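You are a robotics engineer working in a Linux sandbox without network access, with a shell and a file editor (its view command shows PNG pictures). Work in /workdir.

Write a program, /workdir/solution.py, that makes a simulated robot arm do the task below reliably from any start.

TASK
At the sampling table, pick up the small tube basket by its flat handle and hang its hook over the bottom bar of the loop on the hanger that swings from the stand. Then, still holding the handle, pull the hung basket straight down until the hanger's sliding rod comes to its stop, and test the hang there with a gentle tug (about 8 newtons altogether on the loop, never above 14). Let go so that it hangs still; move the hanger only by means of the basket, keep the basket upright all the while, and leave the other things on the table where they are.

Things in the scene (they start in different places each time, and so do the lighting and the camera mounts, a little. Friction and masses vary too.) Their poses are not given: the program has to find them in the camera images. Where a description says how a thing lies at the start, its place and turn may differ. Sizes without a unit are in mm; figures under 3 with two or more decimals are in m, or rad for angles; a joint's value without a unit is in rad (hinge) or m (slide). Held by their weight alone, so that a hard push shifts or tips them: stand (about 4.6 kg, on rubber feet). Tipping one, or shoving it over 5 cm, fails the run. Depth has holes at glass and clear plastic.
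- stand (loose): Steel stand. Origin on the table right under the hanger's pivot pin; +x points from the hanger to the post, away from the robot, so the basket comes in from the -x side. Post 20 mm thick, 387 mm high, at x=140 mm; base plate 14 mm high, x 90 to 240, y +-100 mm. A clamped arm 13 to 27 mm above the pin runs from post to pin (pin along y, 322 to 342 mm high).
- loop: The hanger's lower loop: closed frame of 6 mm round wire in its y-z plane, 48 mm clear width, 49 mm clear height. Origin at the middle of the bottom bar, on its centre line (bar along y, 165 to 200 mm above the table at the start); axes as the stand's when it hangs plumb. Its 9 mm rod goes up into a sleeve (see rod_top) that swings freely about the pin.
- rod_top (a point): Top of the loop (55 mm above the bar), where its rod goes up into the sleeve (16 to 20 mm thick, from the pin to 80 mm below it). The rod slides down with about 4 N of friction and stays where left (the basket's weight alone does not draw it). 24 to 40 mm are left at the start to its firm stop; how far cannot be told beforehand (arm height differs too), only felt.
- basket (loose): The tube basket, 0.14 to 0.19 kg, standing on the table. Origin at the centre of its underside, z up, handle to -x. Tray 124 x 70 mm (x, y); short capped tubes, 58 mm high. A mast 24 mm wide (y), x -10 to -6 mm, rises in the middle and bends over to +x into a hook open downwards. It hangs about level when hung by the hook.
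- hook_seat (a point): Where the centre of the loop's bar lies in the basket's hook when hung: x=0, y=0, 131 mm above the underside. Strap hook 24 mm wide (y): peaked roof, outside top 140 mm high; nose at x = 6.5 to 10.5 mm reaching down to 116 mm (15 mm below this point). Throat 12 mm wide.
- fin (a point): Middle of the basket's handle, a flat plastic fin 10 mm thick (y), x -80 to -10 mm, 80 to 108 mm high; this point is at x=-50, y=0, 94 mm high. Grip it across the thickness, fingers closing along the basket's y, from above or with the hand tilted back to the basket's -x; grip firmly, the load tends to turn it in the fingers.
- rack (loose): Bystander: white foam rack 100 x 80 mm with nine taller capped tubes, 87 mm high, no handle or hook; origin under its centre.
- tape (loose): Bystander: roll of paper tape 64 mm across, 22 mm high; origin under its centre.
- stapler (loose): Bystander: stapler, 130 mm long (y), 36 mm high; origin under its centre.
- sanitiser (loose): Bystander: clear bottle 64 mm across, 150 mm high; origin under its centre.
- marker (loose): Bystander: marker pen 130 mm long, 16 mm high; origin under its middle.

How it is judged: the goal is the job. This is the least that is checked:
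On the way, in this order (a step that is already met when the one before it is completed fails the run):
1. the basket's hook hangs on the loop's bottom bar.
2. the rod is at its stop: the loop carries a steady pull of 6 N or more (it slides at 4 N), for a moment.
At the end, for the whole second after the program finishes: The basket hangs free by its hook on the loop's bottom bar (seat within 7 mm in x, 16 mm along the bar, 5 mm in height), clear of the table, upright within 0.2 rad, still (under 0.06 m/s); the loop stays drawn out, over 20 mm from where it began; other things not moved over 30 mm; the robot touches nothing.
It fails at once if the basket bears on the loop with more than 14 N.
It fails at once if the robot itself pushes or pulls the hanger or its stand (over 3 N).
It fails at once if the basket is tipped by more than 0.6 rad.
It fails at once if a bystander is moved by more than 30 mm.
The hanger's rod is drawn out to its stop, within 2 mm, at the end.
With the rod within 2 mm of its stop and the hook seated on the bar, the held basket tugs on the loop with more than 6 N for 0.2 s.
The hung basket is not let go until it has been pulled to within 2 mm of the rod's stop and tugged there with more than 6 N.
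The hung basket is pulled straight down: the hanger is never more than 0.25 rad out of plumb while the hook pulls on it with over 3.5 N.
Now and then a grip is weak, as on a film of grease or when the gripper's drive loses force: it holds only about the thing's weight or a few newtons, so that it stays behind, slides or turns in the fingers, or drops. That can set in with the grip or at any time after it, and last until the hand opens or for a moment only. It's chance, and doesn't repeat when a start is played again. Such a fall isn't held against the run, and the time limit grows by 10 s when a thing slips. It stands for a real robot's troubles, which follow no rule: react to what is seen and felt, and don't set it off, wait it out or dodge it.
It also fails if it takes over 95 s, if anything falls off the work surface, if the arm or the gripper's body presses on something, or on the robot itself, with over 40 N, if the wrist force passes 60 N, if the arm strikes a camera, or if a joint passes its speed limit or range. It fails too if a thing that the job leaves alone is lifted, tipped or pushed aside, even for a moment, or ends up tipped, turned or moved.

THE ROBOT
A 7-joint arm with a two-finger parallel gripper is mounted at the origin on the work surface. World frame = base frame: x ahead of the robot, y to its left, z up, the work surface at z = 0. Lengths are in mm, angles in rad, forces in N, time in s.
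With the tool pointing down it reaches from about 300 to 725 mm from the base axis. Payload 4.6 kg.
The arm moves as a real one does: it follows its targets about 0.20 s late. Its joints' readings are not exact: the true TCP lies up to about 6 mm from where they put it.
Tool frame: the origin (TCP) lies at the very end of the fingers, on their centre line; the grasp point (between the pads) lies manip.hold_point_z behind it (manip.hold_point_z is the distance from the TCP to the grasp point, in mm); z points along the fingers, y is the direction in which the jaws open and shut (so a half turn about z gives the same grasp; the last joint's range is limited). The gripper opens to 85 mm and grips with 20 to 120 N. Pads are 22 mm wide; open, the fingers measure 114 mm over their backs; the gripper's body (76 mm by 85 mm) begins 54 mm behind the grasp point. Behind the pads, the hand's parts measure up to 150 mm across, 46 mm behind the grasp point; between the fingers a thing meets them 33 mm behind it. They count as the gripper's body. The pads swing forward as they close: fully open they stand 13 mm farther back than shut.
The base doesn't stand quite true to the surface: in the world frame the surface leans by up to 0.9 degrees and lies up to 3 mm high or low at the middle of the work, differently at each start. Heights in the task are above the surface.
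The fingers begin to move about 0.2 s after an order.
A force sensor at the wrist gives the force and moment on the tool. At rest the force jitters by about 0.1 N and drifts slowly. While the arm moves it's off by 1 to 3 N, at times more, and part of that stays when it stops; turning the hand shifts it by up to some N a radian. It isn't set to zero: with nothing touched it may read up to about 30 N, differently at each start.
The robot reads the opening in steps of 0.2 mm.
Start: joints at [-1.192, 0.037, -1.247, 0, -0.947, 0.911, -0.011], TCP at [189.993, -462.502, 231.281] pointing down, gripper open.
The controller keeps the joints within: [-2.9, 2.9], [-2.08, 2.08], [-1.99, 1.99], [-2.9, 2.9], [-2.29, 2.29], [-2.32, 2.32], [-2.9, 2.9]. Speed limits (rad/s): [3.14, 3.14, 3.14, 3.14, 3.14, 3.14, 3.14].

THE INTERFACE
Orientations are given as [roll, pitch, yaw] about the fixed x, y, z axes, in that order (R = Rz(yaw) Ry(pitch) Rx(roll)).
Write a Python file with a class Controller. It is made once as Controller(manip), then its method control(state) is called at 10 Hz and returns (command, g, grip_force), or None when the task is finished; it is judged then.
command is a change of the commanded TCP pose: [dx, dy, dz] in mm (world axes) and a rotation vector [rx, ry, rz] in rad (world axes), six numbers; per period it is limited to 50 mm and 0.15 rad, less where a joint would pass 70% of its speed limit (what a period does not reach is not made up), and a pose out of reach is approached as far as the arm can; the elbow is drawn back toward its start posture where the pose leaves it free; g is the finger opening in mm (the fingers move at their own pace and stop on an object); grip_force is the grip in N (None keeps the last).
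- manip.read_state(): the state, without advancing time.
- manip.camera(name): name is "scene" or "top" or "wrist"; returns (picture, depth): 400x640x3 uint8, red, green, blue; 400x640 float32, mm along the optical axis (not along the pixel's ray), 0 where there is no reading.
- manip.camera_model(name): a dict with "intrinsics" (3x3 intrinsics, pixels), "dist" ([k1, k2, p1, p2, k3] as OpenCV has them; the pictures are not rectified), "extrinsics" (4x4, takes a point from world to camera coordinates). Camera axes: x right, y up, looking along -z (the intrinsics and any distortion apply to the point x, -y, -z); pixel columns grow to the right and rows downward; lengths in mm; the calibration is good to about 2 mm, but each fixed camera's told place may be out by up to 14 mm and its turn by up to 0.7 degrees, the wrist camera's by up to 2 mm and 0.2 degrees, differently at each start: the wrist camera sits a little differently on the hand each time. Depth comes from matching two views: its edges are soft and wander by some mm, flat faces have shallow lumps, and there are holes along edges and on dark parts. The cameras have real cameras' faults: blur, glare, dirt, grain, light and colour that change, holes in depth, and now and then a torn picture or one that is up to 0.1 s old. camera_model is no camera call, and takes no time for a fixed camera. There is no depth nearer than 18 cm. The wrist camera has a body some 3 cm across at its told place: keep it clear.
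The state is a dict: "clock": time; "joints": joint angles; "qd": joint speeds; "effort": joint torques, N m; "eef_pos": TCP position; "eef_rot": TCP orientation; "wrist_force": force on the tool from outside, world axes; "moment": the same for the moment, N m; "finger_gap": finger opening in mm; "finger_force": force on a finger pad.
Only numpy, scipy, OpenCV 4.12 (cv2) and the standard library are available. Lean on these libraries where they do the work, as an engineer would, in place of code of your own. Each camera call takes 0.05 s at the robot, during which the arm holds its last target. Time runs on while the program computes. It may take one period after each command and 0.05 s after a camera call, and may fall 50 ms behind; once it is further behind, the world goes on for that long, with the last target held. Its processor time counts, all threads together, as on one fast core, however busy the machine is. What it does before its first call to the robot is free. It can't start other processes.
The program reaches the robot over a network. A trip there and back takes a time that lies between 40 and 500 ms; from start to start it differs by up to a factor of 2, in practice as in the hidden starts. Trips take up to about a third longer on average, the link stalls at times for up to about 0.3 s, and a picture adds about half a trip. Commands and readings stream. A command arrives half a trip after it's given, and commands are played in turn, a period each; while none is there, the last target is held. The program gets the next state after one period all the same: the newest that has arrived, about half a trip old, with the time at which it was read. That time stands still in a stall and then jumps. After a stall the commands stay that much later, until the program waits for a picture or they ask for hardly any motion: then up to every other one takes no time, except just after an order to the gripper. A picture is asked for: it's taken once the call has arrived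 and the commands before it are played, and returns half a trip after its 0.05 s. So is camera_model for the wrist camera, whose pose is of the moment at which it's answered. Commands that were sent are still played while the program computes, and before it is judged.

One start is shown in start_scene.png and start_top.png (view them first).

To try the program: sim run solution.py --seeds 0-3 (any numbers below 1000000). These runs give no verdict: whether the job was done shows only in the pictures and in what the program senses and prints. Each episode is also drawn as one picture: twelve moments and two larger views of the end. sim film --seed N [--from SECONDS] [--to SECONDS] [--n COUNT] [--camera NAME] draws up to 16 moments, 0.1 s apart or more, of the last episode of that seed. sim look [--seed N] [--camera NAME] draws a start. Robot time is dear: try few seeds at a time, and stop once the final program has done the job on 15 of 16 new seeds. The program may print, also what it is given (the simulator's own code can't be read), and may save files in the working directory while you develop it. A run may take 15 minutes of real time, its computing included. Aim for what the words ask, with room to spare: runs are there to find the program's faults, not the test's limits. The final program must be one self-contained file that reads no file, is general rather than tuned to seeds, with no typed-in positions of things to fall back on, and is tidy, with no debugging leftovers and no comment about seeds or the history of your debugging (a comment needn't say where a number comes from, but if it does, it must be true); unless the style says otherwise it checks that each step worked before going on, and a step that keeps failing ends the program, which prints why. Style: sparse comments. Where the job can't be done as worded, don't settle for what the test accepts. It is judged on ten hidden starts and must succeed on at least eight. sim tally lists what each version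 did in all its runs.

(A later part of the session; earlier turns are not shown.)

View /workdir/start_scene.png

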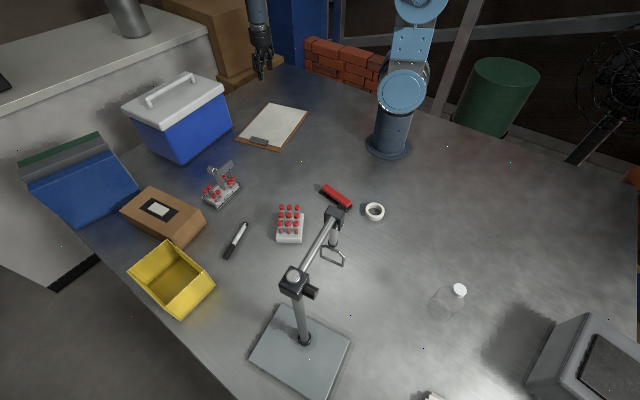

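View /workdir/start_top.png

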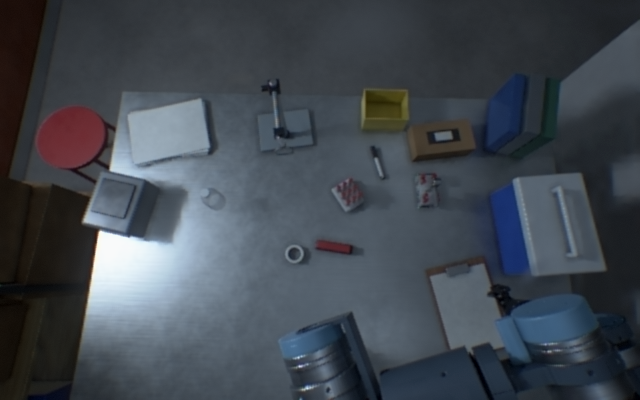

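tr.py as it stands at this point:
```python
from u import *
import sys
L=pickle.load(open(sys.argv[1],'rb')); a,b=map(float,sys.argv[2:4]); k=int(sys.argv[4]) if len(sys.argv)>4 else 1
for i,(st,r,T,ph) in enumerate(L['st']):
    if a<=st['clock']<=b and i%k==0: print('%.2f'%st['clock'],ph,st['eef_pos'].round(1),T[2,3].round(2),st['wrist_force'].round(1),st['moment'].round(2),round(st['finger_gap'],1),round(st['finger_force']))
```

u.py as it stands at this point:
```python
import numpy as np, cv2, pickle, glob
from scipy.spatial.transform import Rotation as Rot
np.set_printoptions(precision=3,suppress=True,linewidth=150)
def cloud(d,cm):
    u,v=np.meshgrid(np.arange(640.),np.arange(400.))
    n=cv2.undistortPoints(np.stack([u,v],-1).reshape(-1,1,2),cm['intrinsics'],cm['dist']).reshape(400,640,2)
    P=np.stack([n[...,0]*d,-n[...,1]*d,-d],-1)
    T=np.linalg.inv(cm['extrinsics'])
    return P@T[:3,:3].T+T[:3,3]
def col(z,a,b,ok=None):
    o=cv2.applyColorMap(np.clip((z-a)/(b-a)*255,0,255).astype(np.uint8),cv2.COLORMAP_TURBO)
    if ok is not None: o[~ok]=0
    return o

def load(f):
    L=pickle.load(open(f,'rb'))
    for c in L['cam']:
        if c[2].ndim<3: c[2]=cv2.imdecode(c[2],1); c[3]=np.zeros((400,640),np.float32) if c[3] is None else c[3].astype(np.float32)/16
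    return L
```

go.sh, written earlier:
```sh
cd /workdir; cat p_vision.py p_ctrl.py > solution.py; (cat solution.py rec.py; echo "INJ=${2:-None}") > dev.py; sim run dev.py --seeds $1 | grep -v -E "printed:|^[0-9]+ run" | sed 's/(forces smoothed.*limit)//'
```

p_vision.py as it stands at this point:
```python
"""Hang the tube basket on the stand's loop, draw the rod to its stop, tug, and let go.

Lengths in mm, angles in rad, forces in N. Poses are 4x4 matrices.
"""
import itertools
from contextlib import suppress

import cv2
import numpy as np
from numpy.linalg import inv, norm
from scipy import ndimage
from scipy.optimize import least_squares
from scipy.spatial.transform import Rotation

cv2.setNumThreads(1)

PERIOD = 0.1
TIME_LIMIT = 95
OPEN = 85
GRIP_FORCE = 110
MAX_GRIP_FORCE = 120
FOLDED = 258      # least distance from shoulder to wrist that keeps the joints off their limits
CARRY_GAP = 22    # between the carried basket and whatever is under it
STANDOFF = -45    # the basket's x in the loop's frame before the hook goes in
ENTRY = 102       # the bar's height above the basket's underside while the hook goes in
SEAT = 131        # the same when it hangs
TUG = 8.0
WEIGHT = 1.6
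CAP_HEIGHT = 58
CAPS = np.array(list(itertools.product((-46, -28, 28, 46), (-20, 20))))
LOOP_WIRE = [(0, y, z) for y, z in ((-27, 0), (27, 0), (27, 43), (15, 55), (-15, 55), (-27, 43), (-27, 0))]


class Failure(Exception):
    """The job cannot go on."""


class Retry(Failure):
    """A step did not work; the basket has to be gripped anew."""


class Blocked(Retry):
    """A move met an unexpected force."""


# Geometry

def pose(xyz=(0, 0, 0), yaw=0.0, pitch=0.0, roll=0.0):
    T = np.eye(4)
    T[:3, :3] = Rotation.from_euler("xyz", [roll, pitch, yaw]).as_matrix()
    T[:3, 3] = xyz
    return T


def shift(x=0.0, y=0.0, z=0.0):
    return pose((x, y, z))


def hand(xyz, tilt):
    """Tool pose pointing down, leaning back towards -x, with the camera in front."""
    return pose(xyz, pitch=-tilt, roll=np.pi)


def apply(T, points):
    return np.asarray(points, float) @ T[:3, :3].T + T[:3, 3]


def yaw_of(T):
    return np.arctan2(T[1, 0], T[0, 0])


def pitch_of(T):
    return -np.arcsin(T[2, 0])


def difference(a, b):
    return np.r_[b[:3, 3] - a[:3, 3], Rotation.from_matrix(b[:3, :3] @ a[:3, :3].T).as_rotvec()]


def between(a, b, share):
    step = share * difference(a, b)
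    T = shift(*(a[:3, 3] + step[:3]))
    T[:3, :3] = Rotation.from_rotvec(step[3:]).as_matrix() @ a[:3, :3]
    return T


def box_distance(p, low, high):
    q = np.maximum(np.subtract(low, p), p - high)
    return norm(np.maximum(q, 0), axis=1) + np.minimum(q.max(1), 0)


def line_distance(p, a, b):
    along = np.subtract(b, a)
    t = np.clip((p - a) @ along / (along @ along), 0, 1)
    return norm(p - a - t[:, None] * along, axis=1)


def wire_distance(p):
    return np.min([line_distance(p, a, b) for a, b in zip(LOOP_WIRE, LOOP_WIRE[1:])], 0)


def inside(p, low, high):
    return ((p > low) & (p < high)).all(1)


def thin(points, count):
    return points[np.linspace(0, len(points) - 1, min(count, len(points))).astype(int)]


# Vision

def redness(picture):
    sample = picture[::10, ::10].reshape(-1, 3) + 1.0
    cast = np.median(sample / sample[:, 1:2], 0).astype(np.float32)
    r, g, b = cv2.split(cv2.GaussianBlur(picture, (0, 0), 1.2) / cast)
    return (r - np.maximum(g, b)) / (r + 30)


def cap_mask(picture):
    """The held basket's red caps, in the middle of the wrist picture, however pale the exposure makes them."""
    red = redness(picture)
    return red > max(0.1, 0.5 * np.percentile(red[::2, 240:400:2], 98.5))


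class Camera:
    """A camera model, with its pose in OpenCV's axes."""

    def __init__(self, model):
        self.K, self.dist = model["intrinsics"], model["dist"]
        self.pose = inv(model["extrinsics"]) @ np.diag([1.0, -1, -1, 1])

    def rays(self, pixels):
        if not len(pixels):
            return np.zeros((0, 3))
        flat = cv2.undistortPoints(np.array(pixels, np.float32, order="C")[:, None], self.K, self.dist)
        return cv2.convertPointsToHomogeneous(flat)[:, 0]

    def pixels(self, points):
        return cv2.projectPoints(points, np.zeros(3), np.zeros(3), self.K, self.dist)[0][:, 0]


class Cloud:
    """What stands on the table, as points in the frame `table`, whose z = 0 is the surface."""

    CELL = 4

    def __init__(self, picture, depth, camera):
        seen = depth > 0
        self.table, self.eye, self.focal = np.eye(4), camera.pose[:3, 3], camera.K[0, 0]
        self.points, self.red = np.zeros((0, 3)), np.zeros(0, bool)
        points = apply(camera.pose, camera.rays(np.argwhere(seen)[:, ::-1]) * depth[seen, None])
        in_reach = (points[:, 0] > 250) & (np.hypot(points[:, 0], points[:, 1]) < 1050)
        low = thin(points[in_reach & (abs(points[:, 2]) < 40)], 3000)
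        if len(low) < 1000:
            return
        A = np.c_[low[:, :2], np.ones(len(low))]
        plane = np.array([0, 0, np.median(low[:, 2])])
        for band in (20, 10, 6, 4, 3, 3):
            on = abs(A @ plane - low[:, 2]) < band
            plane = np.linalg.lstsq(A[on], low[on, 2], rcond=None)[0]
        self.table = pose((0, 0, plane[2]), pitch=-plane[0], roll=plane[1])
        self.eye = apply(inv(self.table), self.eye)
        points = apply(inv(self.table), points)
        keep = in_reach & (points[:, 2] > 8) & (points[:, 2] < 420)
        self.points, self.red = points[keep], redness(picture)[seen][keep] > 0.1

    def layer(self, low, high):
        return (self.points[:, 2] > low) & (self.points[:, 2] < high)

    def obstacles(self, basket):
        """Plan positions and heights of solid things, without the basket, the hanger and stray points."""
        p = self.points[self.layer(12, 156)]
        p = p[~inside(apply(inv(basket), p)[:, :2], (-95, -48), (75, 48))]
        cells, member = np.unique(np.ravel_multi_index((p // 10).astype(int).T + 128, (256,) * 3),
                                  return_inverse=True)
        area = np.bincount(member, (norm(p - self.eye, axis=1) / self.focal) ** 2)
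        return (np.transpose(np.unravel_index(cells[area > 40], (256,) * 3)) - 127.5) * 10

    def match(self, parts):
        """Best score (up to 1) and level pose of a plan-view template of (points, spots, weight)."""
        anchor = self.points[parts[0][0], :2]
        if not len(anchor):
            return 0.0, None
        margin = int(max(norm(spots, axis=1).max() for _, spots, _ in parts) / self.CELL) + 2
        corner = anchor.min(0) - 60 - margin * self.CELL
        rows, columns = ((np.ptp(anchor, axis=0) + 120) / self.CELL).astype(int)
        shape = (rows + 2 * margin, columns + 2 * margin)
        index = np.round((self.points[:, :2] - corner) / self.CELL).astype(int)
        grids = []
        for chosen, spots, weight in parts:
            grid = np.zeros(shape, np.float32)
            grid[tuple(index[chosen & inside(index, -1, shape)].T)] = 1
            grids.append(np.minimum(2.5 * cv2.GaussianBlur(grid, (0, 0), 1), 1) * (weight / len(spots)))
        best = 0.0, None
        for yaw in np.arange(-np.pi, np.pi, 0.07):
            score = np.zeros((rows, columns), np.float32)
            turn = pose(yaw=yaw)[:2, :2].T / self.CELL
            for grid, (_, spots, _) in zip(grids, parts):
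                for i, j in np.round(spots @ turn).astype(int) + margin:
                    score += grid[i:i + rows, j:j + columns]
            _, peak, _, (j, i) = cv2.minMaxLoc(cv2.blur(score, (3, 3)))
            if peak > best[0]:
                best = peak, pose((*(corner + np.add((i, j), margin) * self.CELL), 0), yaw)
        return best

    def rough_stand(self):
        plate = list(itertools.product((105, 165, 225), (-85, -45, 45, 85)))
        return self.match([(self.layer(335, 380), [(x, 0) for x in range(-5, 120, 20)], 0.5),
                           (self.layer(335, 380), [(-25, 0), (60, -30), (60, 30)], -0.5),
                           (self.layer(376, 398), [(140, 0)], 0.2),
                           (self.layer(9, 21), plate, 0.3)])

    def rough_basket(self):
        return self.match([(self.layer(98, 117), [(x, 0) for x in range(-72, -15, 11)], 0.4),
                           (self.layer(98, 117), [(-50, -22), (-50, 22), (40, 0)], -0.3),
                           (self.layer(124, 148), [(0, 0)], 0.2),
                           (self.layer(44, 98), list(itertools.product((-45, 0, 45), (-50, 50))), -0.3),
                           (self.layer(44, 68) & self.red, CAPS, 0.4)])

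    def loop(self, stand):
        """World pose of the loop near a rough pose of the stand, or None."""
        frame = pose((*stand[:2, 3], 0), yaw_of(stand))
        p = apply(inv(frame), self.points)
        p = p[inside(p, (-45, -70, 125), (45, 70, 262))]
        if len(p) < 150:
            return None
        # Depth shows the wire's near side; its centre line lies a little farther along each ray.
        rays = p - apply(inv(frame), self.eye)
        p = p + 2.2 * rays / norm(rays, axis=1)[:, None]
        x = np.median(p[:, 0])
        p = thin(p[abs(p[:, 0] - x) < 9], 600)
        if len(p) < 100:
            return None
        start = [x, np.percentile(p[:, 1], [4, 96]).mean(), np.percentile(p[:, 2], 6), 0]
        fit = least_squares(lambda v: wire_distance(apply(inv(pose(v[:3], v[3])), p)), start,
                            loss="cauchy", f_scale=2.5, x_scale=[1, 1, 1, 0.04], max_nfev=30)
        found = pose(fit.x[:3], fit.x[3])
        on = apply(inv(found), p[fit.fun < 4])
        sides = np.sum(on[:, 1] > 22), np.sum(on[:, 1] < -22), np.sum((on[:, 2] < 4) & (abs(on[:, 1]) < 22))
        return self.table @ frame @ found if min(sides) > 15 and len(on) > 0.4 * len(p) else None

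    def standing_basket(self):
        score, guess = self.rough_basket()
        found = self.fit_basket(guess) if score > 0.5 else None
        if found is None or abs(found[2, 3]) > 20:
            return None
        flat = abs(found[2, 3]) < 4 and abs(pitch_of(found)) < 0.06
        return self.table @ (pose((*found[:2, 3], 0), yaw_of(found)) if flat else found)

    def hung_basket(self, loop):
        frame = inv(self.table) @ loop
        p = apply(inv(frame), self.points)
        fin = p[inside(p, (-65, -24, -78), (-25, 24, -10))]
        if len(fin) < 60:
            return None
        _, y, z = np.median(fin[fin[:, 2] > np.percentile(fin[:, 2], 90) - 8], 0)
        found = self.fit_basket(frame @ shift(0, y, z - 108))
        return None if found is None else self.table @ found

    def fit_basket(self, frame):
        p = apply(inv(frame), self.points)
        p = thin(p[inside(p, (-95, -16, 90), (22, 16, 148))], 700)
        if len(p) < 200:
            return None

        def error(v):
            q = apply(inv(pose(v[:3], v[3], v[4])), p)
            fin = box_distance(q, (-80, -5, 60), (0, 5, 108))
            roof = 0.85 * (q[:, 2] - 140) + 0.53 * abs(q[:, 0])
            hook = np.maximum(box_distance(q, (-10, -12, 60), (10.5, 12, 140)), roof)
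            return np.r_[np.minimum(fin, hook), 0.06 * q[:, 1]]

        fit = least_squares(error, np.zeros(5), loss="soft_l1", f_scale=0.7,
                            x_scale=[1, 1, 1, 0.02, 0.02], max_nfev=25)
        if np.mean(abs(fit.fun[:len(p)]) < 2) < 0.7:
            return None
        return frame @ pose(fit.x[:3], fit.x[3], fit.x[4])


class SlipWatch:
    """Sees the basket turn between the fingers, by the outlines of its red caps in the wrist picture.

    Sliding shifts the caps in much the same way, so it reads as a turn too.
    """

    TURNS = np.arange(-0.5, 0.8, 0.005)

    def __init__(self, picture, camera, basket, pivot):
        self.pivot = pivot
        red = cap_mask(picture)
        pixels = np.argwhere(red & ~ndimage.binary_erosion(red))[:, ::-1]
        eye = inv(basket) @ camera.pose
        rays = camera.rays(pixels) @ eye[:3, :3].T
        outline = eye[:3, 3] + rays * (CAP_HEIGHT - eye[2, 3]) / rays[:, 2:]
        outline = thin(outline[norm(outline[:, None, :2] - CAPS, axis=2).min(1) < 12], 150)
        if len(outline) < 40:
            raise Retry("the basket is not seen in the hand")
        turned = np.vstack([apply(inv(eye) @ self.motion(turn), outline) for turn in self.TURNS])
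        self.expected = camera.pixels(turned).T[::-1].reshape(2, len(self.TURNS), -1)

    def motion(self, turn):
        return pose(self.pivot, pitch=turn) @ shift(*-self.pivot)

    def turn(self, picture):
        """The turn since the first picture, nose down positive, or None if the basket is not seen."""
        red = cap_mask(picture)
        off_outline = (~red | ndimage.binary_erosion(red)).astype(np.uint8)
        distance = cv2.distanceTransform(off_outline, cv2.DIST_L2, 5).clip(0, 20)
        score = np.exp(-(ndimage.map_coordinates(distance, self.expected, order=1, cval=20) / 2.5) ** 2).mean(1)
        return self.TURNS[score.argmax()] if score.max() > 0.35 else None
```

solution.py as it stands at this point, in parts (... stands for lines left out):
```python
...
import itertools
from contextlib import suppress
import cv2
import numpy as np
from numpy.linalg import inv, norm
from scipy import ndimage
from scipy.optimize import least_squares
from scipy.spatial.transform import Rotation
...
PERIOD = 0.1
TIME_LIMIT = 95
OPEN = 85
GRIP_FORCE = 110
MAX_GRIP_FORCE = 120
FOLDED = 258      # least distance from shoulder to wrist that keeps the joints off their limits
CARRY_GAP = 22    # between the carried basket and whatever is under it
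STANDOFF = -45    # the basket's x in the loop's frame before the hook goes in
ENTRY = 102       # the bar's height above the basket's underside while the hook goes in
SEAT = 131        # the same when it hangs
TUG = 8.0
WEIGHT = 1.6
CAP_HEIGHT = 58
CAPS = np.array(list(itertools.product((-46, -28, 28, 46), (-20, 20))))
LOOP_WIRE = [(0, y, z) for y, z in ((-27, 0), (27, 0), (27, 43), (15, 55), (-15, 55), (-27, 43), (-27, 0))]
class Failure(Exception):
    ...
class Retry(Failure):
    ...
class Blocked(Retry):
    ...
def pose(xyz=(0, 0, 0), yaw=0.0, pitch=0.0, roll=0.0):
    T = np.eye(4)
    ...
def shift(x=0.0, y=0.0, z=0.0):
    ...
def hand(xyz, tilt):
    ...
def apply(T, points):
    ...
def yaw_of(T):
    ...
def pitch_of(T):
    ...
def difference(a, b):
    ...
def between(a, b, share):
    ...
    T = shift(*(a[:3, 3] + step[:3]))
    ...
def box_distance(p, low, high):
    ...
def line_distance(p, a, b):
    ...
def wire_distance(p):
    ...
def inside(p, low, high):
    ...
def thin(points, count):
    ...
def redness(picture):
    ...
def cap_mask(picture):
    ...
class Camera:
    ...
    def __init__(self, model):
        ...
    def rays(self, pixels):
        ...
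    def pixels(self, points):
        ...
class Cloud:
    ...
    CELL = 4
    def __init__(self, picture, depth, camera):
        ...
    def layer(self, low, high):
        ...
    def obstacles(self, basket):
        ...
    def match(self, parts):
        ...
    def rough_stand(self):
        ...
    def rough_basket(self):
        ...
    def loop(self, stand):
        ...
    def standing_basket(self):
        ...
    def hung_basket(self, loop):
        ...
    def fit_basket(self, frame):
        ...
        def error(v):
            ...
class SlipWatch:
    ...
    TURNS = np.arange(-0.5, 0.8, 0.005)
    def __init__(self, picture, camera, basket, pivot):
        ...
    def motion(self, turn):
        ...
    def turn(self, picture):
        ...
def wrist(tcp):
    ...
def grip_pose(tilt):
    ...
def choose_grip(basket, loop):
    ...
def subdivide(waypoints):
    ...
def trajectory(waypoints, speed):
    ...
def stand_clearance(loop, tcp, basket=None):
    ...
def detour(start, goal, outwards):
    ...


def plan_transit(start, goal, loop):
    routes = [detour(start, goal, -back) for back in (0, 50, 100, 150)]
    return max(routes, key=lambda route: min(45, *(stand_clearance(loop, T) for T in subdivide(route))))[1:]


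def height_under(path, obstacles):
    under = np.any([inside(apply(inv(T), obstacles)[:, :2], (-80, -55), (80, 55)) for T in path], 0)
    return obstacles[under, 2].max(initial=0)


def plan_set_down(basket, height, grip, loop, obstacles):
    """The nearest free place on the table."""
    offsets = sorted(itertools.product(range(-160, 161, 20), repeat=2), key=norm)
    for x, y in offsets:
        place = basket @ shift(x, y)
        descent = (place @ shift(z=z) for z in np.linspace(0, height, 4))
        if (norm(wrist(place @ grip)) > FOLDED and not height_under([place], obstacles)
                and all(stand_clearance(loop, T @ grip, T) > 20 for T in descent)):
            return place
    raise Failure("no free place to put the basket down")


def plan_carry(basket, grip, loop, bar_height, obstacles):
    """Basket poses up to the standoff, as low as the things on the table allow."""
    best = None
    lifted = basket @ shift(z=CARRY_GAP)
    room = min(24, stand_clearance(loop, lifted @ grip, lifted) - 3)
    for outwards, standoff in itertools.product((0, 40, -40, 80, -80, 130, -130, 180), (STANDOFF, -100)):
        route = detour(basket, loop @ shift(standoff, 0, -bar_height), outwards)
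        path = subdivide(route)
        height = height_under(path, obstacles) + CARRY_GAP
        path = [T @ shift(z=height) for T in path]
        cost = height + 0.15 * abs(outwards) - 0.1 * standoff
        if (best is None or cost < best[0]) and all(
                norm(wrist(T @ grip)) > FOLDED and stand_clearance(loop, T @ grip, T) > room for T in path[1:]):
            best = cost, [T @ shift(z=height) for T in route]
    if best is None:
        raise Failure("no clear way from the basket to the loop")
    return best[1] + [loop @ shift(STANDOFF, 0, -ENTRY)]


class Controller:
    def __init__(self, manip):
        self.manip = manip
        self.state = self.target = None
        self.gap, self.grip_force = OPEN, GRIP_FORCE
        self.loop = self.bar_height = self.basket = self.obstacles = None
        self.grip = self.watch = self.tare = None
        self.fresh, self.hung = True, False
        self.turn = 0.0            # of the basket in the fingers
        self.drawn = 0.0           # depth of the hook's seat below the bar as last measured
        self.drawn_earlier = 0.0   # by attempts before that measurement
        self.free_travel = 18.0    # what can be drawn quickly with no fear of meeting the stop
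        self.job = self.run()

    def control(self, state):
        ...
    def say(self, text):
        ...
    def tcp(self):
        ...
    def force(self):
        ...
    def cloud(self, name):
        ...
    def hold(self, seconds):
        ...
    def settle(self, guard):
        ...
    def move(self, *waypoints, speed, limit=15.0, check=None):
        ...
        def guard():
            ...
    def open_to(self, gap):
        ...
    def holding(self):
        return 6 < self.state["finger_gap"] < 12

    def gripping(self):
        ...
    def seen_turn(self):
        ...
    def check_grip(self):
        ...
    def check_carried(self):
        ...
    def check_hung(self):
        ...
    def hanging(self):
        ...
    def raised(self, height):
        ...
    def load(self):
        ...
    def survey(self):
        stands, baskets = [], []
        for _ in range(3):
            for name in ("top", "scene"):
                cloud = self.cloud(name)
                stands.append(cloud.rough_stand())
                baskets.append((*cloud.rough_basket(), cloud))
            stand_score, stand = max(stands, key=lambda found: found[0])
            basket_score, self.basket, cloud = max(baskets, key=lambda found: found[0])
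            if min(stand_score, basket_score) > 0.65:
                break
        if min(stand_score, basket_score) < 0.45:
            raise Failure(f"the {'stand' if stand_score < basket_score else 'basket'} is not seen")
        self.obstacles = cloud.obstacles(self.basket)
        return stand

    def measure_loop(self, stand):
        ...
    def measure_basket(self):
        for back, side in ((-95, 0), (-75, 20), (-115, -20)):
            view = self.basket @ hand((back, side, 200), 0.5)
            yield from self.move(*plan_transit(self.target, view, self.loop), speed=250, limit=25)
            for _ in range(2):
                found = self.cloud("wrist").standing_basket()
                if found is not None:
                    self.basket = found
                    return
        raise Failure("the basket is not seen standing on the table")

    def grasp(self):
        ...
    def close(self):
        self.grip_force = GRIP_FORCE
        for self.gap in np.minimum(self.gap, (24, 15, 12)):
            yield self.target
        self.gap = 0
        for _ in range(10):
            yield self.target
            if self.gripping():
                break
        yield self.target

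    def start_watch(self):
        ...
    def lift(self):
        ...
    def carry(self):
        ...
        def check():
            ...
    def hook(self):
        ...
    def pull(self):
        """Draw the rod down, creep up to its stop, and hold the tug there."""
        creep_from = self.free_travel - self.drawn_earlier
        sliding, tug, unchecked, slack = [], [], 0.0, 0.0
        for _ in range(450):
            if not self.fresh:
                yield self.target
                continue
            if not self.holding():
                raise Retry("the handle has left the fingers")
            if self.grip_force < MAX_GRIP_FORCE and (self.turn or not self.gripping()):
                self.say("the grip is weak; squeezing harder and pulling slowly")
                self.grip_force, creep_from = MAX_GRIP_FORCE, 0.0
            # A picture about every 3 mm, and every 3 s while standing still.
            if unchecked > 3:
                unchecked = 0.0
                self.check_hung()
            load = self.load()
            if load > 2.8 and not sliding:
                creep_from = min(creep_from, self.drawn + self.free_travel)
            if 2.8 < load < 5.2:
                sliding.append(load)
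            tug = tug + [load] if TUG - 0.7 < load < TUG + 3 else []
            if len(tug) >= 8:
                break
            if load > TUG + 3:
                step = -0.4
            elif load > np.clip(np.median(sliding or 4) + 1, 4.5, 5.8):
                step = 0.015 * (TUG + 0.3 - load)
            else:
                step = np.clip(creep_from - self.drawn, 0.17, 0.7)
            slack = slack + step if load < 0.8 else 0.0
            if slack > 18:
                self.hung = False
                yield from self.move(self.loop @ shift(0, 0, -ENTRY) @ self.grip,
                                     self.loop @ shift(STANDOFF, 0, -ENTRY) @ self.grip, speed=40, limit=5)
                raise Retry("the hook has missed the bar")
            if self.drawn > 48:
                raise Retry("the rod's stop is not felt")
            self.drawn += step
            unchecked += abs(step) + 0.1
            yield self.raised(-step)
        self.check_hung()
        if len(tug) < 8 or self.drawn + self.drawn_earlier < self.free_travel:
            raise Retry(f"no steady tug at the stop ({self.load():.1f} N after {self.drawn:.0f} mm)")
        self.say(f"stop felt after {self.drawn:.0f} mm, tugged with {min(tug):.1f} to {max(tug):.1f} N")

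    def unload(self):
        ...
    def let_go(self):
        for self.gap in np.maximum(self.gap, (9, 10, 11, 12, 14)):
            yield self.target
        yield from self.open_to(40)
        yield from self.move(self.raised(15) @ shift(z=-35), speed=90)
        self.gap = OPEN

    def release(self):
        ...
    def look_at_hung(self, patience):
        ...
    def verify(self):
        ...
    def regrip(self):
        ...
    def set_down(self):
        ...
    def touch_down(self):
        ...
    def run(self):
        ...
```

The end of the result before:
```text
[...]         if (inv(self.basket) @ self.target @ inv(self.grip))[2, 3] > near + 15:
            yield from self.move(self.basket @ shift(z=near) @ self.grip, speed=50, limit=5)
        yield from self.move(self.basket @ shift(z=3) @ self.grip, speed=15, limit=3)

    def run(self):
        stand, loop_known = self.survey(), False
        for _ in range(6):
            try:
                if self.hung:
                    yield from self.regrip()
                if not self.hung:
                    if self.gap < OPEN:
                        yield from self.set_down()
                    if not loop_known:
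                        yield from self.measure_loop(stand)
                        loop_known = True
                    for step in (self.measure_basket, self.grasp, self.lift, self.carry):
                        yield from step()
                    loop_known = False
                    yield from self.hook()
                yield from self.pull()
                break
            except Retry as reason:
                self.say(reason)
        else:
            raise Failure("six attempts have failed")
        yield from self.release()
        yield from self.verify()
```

```bash
cd /workdir; python3 tr.py d/s9434638403.pkl 15.2 17 1; cat > an.py <<'E'
from u import *
import sys
for f in sys.argv[1:]:
    S=pickle.load(open(f,'rb'))['st']; F=np.array([s[0]['wrist_force'] for s in S]); ph=np.array([s[3] for s in S]); g=np.array([s[0]['finger_gap'] for s in S])
    h=np.flatnonzero(ph=='hook'); h=h[h>h[-1]-45]; p=np.flatnonzero(ph=='pull'); r=np.flatnonzero(ph=='release'); c=np.flatnonzero(ph=='carry')
    tare=np.median(F[h[-25:]],0); op=r[g[r]>13][:5]; gr=np.flatnonzero((ph=='grasp')&(g>13))[-5:]; li=np.flatnonzero(ph=='lift')[-4:]
    W=F[gr,2].mean()-F[li,2].mean()
    print(f[-9:],'hook dev %.1f'%np.linalg.norm(F[h]-F[h[0]],axis=1).max(),'slide %.1f'%np.median(F[p,2]-tare[2]),'tug %.1f peak %.1f'%((F[p[-6:],2]-tare[2]).mean(),np.linalg.norm(F[p[0]:r[-1]]-tare,axis=1).max()),'s>6N %.1f'%(.1*np.sum(F[p[0]:r[-1],2]-tare[2]>6)),'W %.1f drift %.1f'%(W,F[op,2].mean()-tare[2]-W),'qmin',np.min([s[0]['joints'][[2,4]] for s in S],0).round(2))
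E
python3 an.py d/s8* d/s9*
```

```text
15.25 carry [515.6   0.8  97.8] 98.09 [-3.7  1.3  2.7] [-0.02  0.74 -0.12] 8.6 107
15.35 carry [516.1   8.7  97.3] 98.03 [-3.5  1.5  2.8] [ 0.02  0.77 -0.11] 8.6 107
15.45 carry [517.8  17.7  97.3] 97.97 [-4.1  1.9  2.9] [ 0.02  0.75 -0.11] 8.6 107
15.55 carry [519.6  29.   97.3] 97.91 [-3.4  1.6  3.8] [ 0.04  0.74 -0.1 ] 8.6 107
15.65 carry [521.8  41.4  97.5] 97.41 [-3.1  2.4  4.2] [ 0.07  0.5  -0.05] 11.7 0
16.15 set_down [527.5  77.9  98. ] 96.41 [-3.2  1.8  4.8] [-0.02  0.5  -0.13] 11.7 1
16.25 set_down [527.7  78.2  98. ] 94.91 [-3.5  1.9  4.7] [ 0.01  0.52 -0.12] 11.7 1
16.35 set_down [527.9  78.3  97.9] 93.42 [-3.5  1.9  5.7] [-0.01  0.46 -0.12] 11.7 1
16.45 set_down [528.1  78.4  97.7] 91.92 [-3.8  1.8  5.7] [-0.01  0.46 -0.12] 11.7 1
16.55 set_down [529.1  78.8  97.9] 97.9 [-6.5  2.5 19.3] [-0.22 -0.44 -0.18] 6.4 109
16.65 set_down [530.1  79.   97.8] 97.9 [-7.5  1.9 30.1] [-0.5  -1.27 -0.29] 6.4 111
16.75 set_down [531.1  79.3  97.8] 97.9 [-8.3  2.3 33.4] [-0.52 -1.5  -0.27] 6.4 111
16.85 set_down [531.1  79.3  97.9] 97.9 [-4.5  2.  18. ] [-0.15 -0.52 -0.16] 6.4 109
16.95 set_down [530.7  79.2  98. ] 97.9 [-2.4  3.1  9.7] [ 0.2  -0.1   0.02] 6.4 108
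09446.pkl hook dev 0.9 slide 3.5 tug 7.6 peak 7.9 s>6N 3.1 W 1.5 drift 0.0 qmin [-1.97 -1.19]
13267.pkl hook dev 1.2 slide 3.4 tug 8.0 peak 8.3 s>6N 2.3 W 2.0 drift -0.6 qmin [-1.99 -1.94]
13914.pkl hook dev 1.1 slide 3.5 tug 7.9 peak 8.4 s>6N 2.4 W 1.8 drift -0.0 qmin [-1.94 -1.21]
17490.pkl hook dev 1.0 slide 3.6 tug 7.9 peak 8.0 s>6N 2.5 W 2.0 drift -0.2 qmin [-1.99 -1.64]
62964.pkl hook dev 1.0 slide 3.6 tug 8.7 peak 9.3 s>6N 2.0 W 1.7 drift -0.0 qmin [-1.98 -1.89]
54417.pkl hook dev 0.9 slide 3.6 tug 8.9 peak 10.0 s>6N 2.1 W 2.3 drift -0.6 qmin [-1.98 -1.95]
93403.pkl hook dev 0.8 slide 3.5 tug 7.6 peak 8.0 s>6N 2.4 W 1.7 drift -0.1 qmin [-1.98 -1.22]
33628.pkl hook dev 0.9 slide 3.5 tug 8.5 peak 8.6 s>6N 2.6 W 1.8 drift -0.4 qmin [-1.97 -1.34]
29466.pkl hook dev 1.0 slide 3.6 tug 8.0 peak 8.5 s>6N 2.3 W 1.9 drift -0.0 qmin [-1.98 -1.32]
97784.pkl hook dev 0.8 slide 3.4 tug 8.2 peak 8.5 s>6N 2.2 W 1.9 drift -0.3 qmin [-1.98 -1.52]
38403.pkl hook dev 0.9 slide 3.5 tug 7.6 peak 7.9 s>6N 2.5 W 1.8 drift -0.3 qmin [-1.98 -1.49]
96645.pkl hook dev 1.4 slide 3.3 tug 7.8 peak 9.7 s>6N 2.5 W 1.9 drift -0.6 qmin [-1.98 -1.46]
62770.pkl hook dev 0.9 slide 3.4 tug 8.0 peak 8.3 s>6N 2.4 W 1.9 drift -0.1 qmin [-1.98 -1.7 ]
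87324.pkl hook dev 0.8 slide 3.4 tug 7.5 peak 7.8 s>6N 2.2 W 1.6 drift -0.0 qmin [-1.99 -1.68]
```

```bash
cd /workdir; python3 - <<'E'
s=open('p_ctrl.py').read()
def rep(a,b):
    global s
    assert a in s,a
    s=s.replace(a,b)
def sub(name,nxt,new):
    global s
    a=s.index(name); b=s.index(nxt,a+5)
    s=s[:a]+new+s[b:]
sub('def height_under','def plan_set_down','''def height_under(path, obstacles, margin=20):
    half = np.add((62, 35), margin)
    under = np.any([inside(apply(inv(T), obstacles)[:, :2], -half, half) for T in path], 0)
    return obstacles[under, 2].max(initial=0)


''')
sub('def plan_carry','class Controller','''def plan_carry(basket, grip, loop, bar_height, obstacles):
    """Basket poses up to a standoff before the loop, as low as the things on the table allow."""
    ground = loop @ shift(z=-bar_height)
    for standoff in (STANDOFF, -30):
        if height_under([ground @ shift(standoff), ground], obstacles, 8) < bar_height - ENTRY - 8:
            break
    else:
        raise Failure("something stands in front of the loop")
    lifted = basket @ shift(z=CARRY_GAP)
    room = min(24, -standoff - 15, stand_clearance(loop, lifted @ grip, lifted) - 3)
    best = None
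    for outwards, end in itertools.product((0, 40, -40, 80, -80, 130, -130, 180), (standoff, -100)):
        route = detour(basket, ground @ shift(end), outwards)
        path = subdivide(route)
        height = height_under(path, obstacles) + CARRY_GAP
        if end != standoff and height_under(route[-1:], obstacles) > bar_height - ENTRY - 8:
            continue
        path = [T @ shift(z=height) for T in path]
        cost = height + 0.15 * abs(outwards) - 0.1 * end
        if (best is None or cost < best[0]) and all(
                norm(wrist(T @ grip)) > FOLDED and stand_clearance(loop, T @ grip, T) > room for T in path[1:]):
            best = cost, [T @ shift(z=height) for T in route]
    if best is None:
        raise Failure("no clear way from the basket to the loop")
    return best[1] + [loop @ shift(standoff, 0, -ENTRY)]


''')
rep("return 6 < self.state","return 7 < self.state")
rep('''        for self.gap in np.minimum(self.gap, (24, 15, 12)):
            yield self.target
        self.gap = 0
        for _ in range(10):''','''        for gap in (24, 15, 12, 0):
            self.gap = min(self.gap, gap)
            yield self.target
        for _ in range(10):''')
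rep('''        for self.gap in np.maximum(self.gap, (9, 10, 11, 12, 14)):
''','''        for gap in (9, 10, 11, 12, 14):
            self.gap = max(self.gap, gap)
''')
rep("basket_score, self.basket, cloud = max","basket_score, self.basket, _ = max")
rep('''        self.obstacles = cloud.obstacles(self.basket)
''','''        self.around_basket = np.vstack([cloud.obstacles(seen) - seen[:3, 3] for score, seen, cloud in baskets
                                        if score and norm(difference(seen, self.basket)[:3]) < 50])
''')
rep('''                    self.basket = found
''','''                    self.basket = found
                    if self.obstacles is None:
                        # Tying the map to the basket cancels the fixed cameras' mounting errors.
                        self.obstacles = self.around_basket + (*found[:2, 3], 0)
''')
rep("self.basket = self.obstacles = None","self.basket = self.around_basket = self.obstacles = None")
rep("0.015 * (TUG + 0.3 - load)","0.015 * (TUG + 0.5 - load)")
rep('''            if not self.holding():
                raise Retry("the handle has left the fingers")
''','''            if not self.holding():
                self.check_grip()
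''')
rep("# A picture about every 3 mm, and every 3 s while standing still.","# A picture every 2 to 3 mm, and every 3 s while standing still.")
open('p_ctrl.py','w').write(s)
s=open('p_vision.py').read()
rep("least distance from shoulder to wrist that keeps the joints off their limits","least distance from shoulder to wrist at which the arm can still follow")
open('p_vision.py','w').write(s)
E
bash go.sh 100-107
```

```text
seed 100: ran (47.12 s, 0.57 s of it while the program computed)
  peaks : {'wrist_N': 6.3, 'joint_speed': 0.39}
    LOG d/s9802456507.pkl
      4.0 s  loop found, bar 172 mm above the table
     12.0 s  basket lifted
     38.3 s  stop felt after 33 mm, tugged with 7.7 to 8.2 N
     45.7 s  done: the basket hangs 33 mm down, off centre by 0 and -1 mm, tilt 0.00 rad, swing 0.1 mm
seed 101: ran (39.41 s, 0.77 s of it while the program computed)
  peaks : {'wrist_N': 6.52, 'joint_speed': 0.33}
    LOG d/s9802478847.pkl
      4.4 s  loop found, bar 181 mm above the table
     11.4 s  basket lifted
     30.9 s  stop felt after 28 mm, tugged with 7.4 to 8.1 N
     38.0 s  done: the basket hangs 26 mm down, off centre by 1 and -1 mm, tilt 0.00 rad, swing 0.2 mm
seed 102: ran (45.98 s, 0.53 s of it while the program computed)
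  peaks : {'wrist_N': 6.49, 'joint_speed': 0.42}
    LOG d/s9802375326.pkl
      3.9 s  loop found, bar 179 mm above the table
     11.3 s  basket lifted
     37.3 s  stop felt after 35 mm, tugged with 7.5 to 8.1 N
     44.6 s  done: the basket hangs 35 mm down, off centre by 0 and -1 mm, tilt 0.00 rad, swing 0.2 mm
seed 103: ran (57.21 s, 0.53 s of it while the program computed)
  peaks : {'wrist_N': 7.55, 'joint_speed': 0.52}
    LOG d/s9802503920.pkl
      4.1 s  loop found, bar 183 mm above the table
     13.2 s  basket lifted
     48.4 s  stop felt after 41 mm, tugged with 7.4 to 7.9 N
     55.8 s  done: the basket hangs 40 mm down, off centre by 0 and -2 mm, tilt 0.00 rad, swing 0.1 mm
seed 104: ran (48.69 s, 0.52 s of it while the program computed)
  peaks : {'wrist_N': 7.11, 'joint_speed': 0.54}
    LOG d/s9859242180.pkl
      4.0 s  loop found, bar 182 mm above the table
     13.3 s  basket lifted
     39.8 s  stop felt after 31 mm, tugged with 7.3 to 8.2 N
     47.3 s  done: the basket hangs 30 mm down, off centre by 0 and -0 mm, tilt 0.00 rad, swing 0.2 mm
seed 105: ran (52.69 s, 0.54 s of it while the program computed)
  peaks : {'wrist_N': 8.17, 'joint_speed': 0.46}
    LOG d/s9867126686.pkl
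      4.2 s  loop found, bar 190 mm above the table
     12.6 s  basket lifted
     43.4 s  stop felt after 39 mm, tugged with 7.5 to 8.3 N
     51.3 s  done: the basket hangs 39 mm down, off centre by 1 and -2 mm, tilt 0.00 rad, swing 0.1 mm
seed 106: ran (51.68 s, 0.58 s of it while the program computed)
  peaks : {'wrist_N': 7.82, 'joint_speed': 0.31}
    LOG d/s9869450525.pkl
      4.5 s  loop found, bar 180 mm above the table
     12.3 s  basket lifted
     42.8 s  stop felt after 41 mm, tugged with 7.5 to 7.9 N
     50.3 s  done: the basket hangs 40 mm down, off centre by 0 and -1 mm, tilt 0.00 rad, swing 0.2 mm
seed 107: ran (53.84 s, 0.54 s of it while the program computed)
  peaks : {'wrist_N': 6.82, 'joint_speed': 0.5}
    LOG d/s9881311799.pkl
      4.0 s  loop found, bar 190 mm above the table
     12.3 s  basket lifted
     45.0 s  stop felt after 42 mm, tugged with 7.4 to 8.1 N
     52.5 s  done: the basket hangs 41 mm down, off centre by 0 and -1 mm, tilt 0.00 rad, swing 0.2 mm
seed 100 drawn, picture: /workdir/pics/film_47_100.png
seed 101 drawn, picture: /workdir/pics/film_47_101.png
seed 102 drawn, picture: /workdir/pics/film_47_102.png
seed 103 drawn, picture: /workdir/pics/film_47_103.png
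seed 104 drawn, picture: /workdir/pics/film_47_104.png
seed 105 drawn, picture: /workdir/pics/film_47_105.png
seed 106 drawn, picture: /workdir/pics/film_47_106.png
seed 107 drawn, picture: /workdir/pics/film_47_107.png
```

```bash
cd /workdir; sim run solution.py --seeds 108-115 | grep -v -E "printed:|drawn, pic" | sed 's/(forces smoothed.*limit)//'; python3 -c "
import cv2,numpy as np,glob,os
t=[]
for s in range(100,116):
    im=cv2.imread(max(glob.glob(f'pics/film_*_{s}.png'),key=os.path.getmtime))
    r=np.hstack([im[:225,:300],im[450:675,900:],cv2.resize(im[675:,:600],(300,225),interpolation=3)]); cv2.putText(r,str(s),(5,215),0,.7,(0,255,255),2); t.append(r)
cv2.imwrite('m.png',np.vstack([np.hstack(t[i:i+2]) for i in range(0,16,2)]))"; sim tally
```

View /workdir/m.png

```text
seed 108: ran (55.83 s, 0.5 s of it while the program computed)
  peaks : {'wrist_N': 7.91, 'joint_speed': 0.48}
      4.1 s  loop found, bar 195 mm above the table
     13.0 s  basket lifted
     46.9 s  stop felt after 42 mm, tugged with 7.5 to 8.2 N
     54.4 s  done: the basket hangs 41 mm down, off centre by 0 and -1 mm, tilt 0.00 rad, swing 0.3 mm
seed 109: ran (52.06 s, 0.49 s of it while the program computed)
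  peaks : {'wrist_N': 7.56, 'joint_speed': 0.58}
      4.9 s  loop found, bar 186 mm above the table
     13.6 s  basket lifted
     43.4 s  stop felt after 40 mm, tugged with 7.3 to 8.5 N
     50.7 s  done: the basket hangs 39 mm down, off centre by 1 and -3 mm, tilt 0.00 rad, swing 0.3 mm
seed 110: ran (45.47 s, 0.5 s of it while the program computed)
  peaks : {'wrist_N': 7.18, 'joint_speed': 0.45}
      4.4 s  loop found, bar 182 mm above the table
     12.9 s  basket lifted
     36.6 s  stop felt after 29 mm, tugged with 7.5 to 8.0 N
     44.1 s  done: the basket hangs 28 mm down, off centre by 0 and -1 mm, tilt 0.00 rad, swing 0.1 mm
seed 111: ran (57.23 s, 0.47 s of it while the program computed)
  peaks : {'wrist_N': 6.79, 'joint_speed': 0.44}
      4.1 s  loop found, bar 184 mm above the table
     13.4 s  basket lifted
     48.2 s  stop felt after 41 mm, tugged with 7.3 to 7.8 N
     55.8 s  done: the basket hangs 40 mm down, off centre by 0 and -1 mm, tilt 0.00 rad, swing 0.1 mm
seed 112: ran (63.52 s, 0.61 s of it while the program computed)
  peaks : {'wrist_N': 7.42, 'joint_speed': 0.54}
      5.1 s  loop found, bar 192 mm above the table
     14.5 s  the grip has lost its force
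     23.0 s  basket lifted
     55.2 s  stop felt after 35 mm, tugged with 7.7 to 8.9 N
     62.1 s  done: the basket hangs 34 mm down, off centre by 1 and -2 mm, tilt 0.00 rad, swing 0.2 mm
seed 113: ran (39.63 s, 0.49 s of it while the program computed)
  peaks : {'wrist_N': 6.66, 'joint_speed': 0.42}
      3.9 s  loop found, bar 177 mm above the table
     10.8 s  basket lifted
     30.7 s  stop felt after 27 mm, tugged with 7.4 to 7.9 N
     38.3 s  done: the basket hangs 26 mm down, off centre by 0 and -2 mm, tilt 0.00 rad, swing 0.3 mm
seed 114: ran (42.81 s, 0.47 s of it while the program computed)
  peaks : {'wrist_N': 9.41, 'joint_speed': 0.47}
      3.7 s  loop found, bar 179 mm above the table
     11.0 s  basket lifted
     34.5 s  stop felt after 32 mm, tugged with 7.4 to 8.5 N
     41.4 s  done: the basket hangs 31 mm down, off centre by 1 and -1 mm, tilt 0.00 rad, swing 0.4 mm
seed 115: ran (55.82 s, 0.5 s of it while the program computed)
  peaks : {'wrist_N': 7.97, 'joint_speed': 0.26}
      3.9 s  loop found, bar 199 mm above the table
     12.6 s  basket lifted
     46.5 s  stop felt after 40 mm, tugged with 7.4 to 7.7 N
     54.4 s  done: the basket hangs 40 mm down, off centre by 0 and -1 mm, tilt 0.00 rad, swing 0.2 mm
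8 run
versions 1-5: 21 runs
version 6, dev.py: 4 runs, on seeds 5-6,14,16; peak wrist force 7 N, highest fall 0 mm, largest shift of a thing to be left alone 0 mm
version 7, dev.py: 6 runs, on seeds 30-35; peak wrist force 18 N, highest fall 1 mm, largest shift of a thing to be left alone 0 mm
version 8, dev.py: 1 runs, on seeds 36; peak wrist force 7 N, highest fall 0 mm, largest shift of a thing to be left alone 0 mm
version 9, dev.py: 1 runs, on seeds 37; peak wrist force 8 N, highest fall 1 mm, largest shift of a thing to be left alone 0 mm
version 10, dev.py: 1 runs, on seeds 38; peak wrist force 7 N, highest fall 0 mm, largest shift of a thing to be left alone 0 mm
version 11, dev.py: 1 runs, on seeds 39; peak wrist force 14 N, highest fall 2 mm, largest shift of a thing to be left alone 0 mm
version 12, dev.py: 1 runs, on seeds 40; peak wrist force 30 N, highest fall 10 mm, largest shift of a thing to be left alone 0 mm
version 13, dev.py: 1 runs, on seeds 41; peak wrist force 8 N, highest fall 17 mm, largest shift of a thing to be left alone 0 mm
version 14, dev.py: 1 runs, on seeds 42; peak wrist force 8 N, highest fall 0 mm, largest shift of a thing to be left alone 0 mm
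version 15, dev.py: 1 runs, on seeds 43; peak wrist force 6 N, highest fall 0 mm, largest shift of a thing to be left alone 0 mm
version 16, dev.py: 8 runs, on seeds 100-107; peak wrist force 8 N, highest fall 0 mm, largest shift of a thing to be left alone 0 mm
version 17, solution.py as it stands: 8 runs, on seeds 108-115; peak wrist force 9 N, highest fall 0 mm, largest shift of a thing to be left alone 0 mm
```

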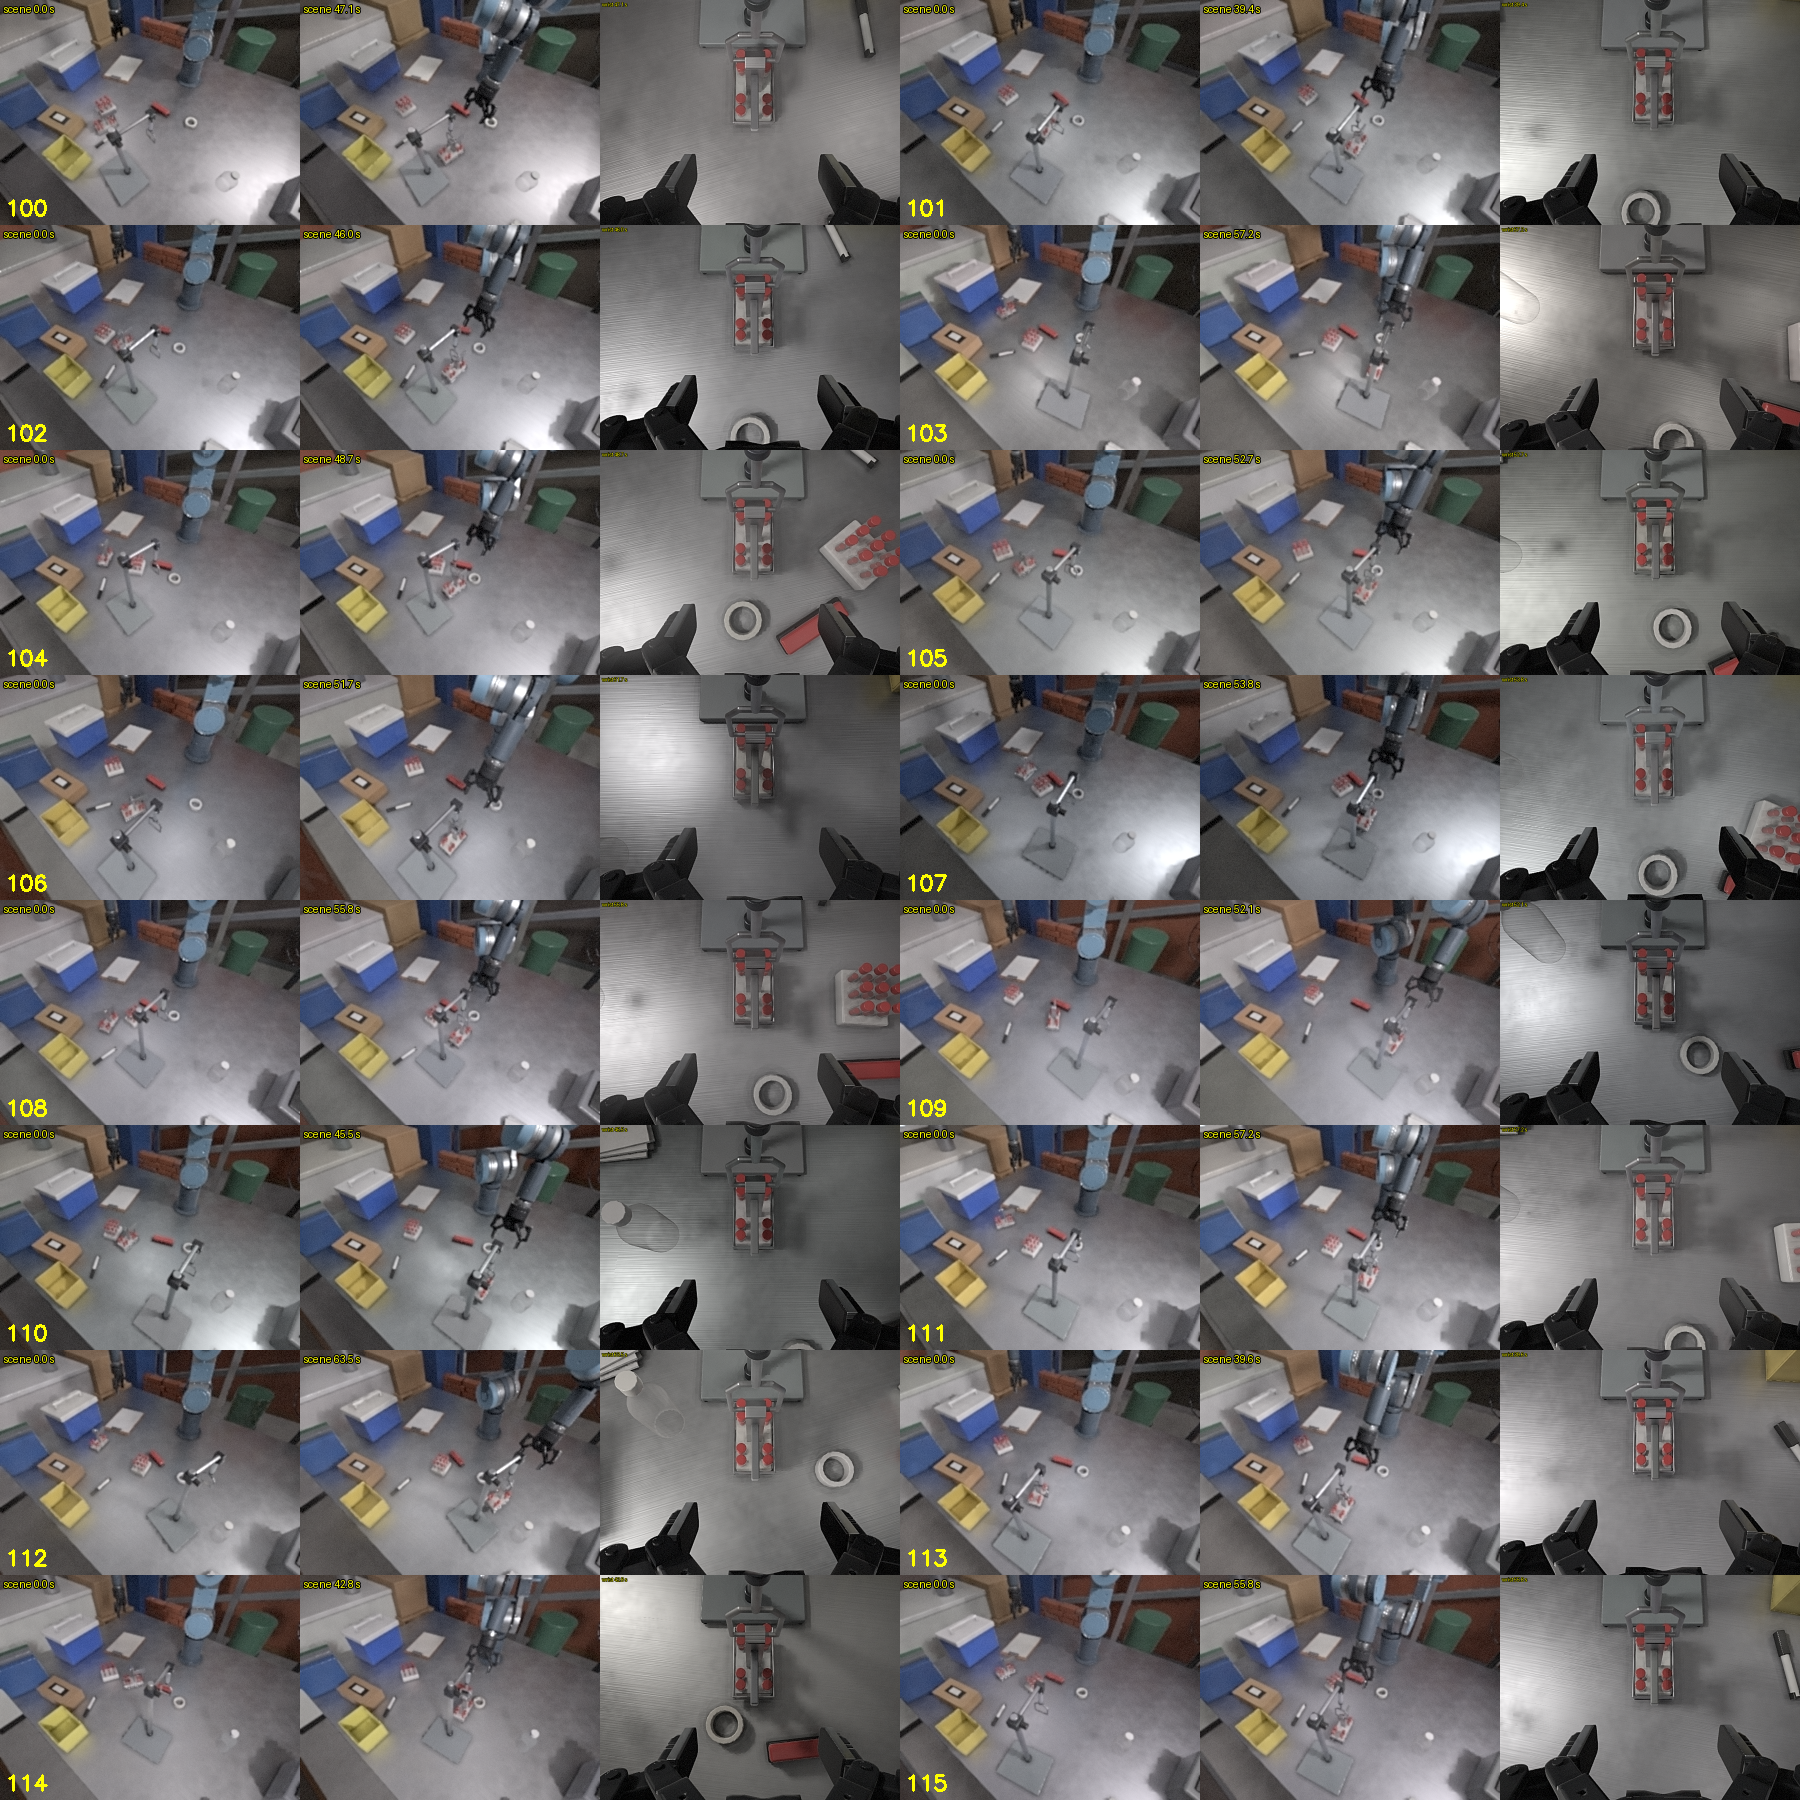

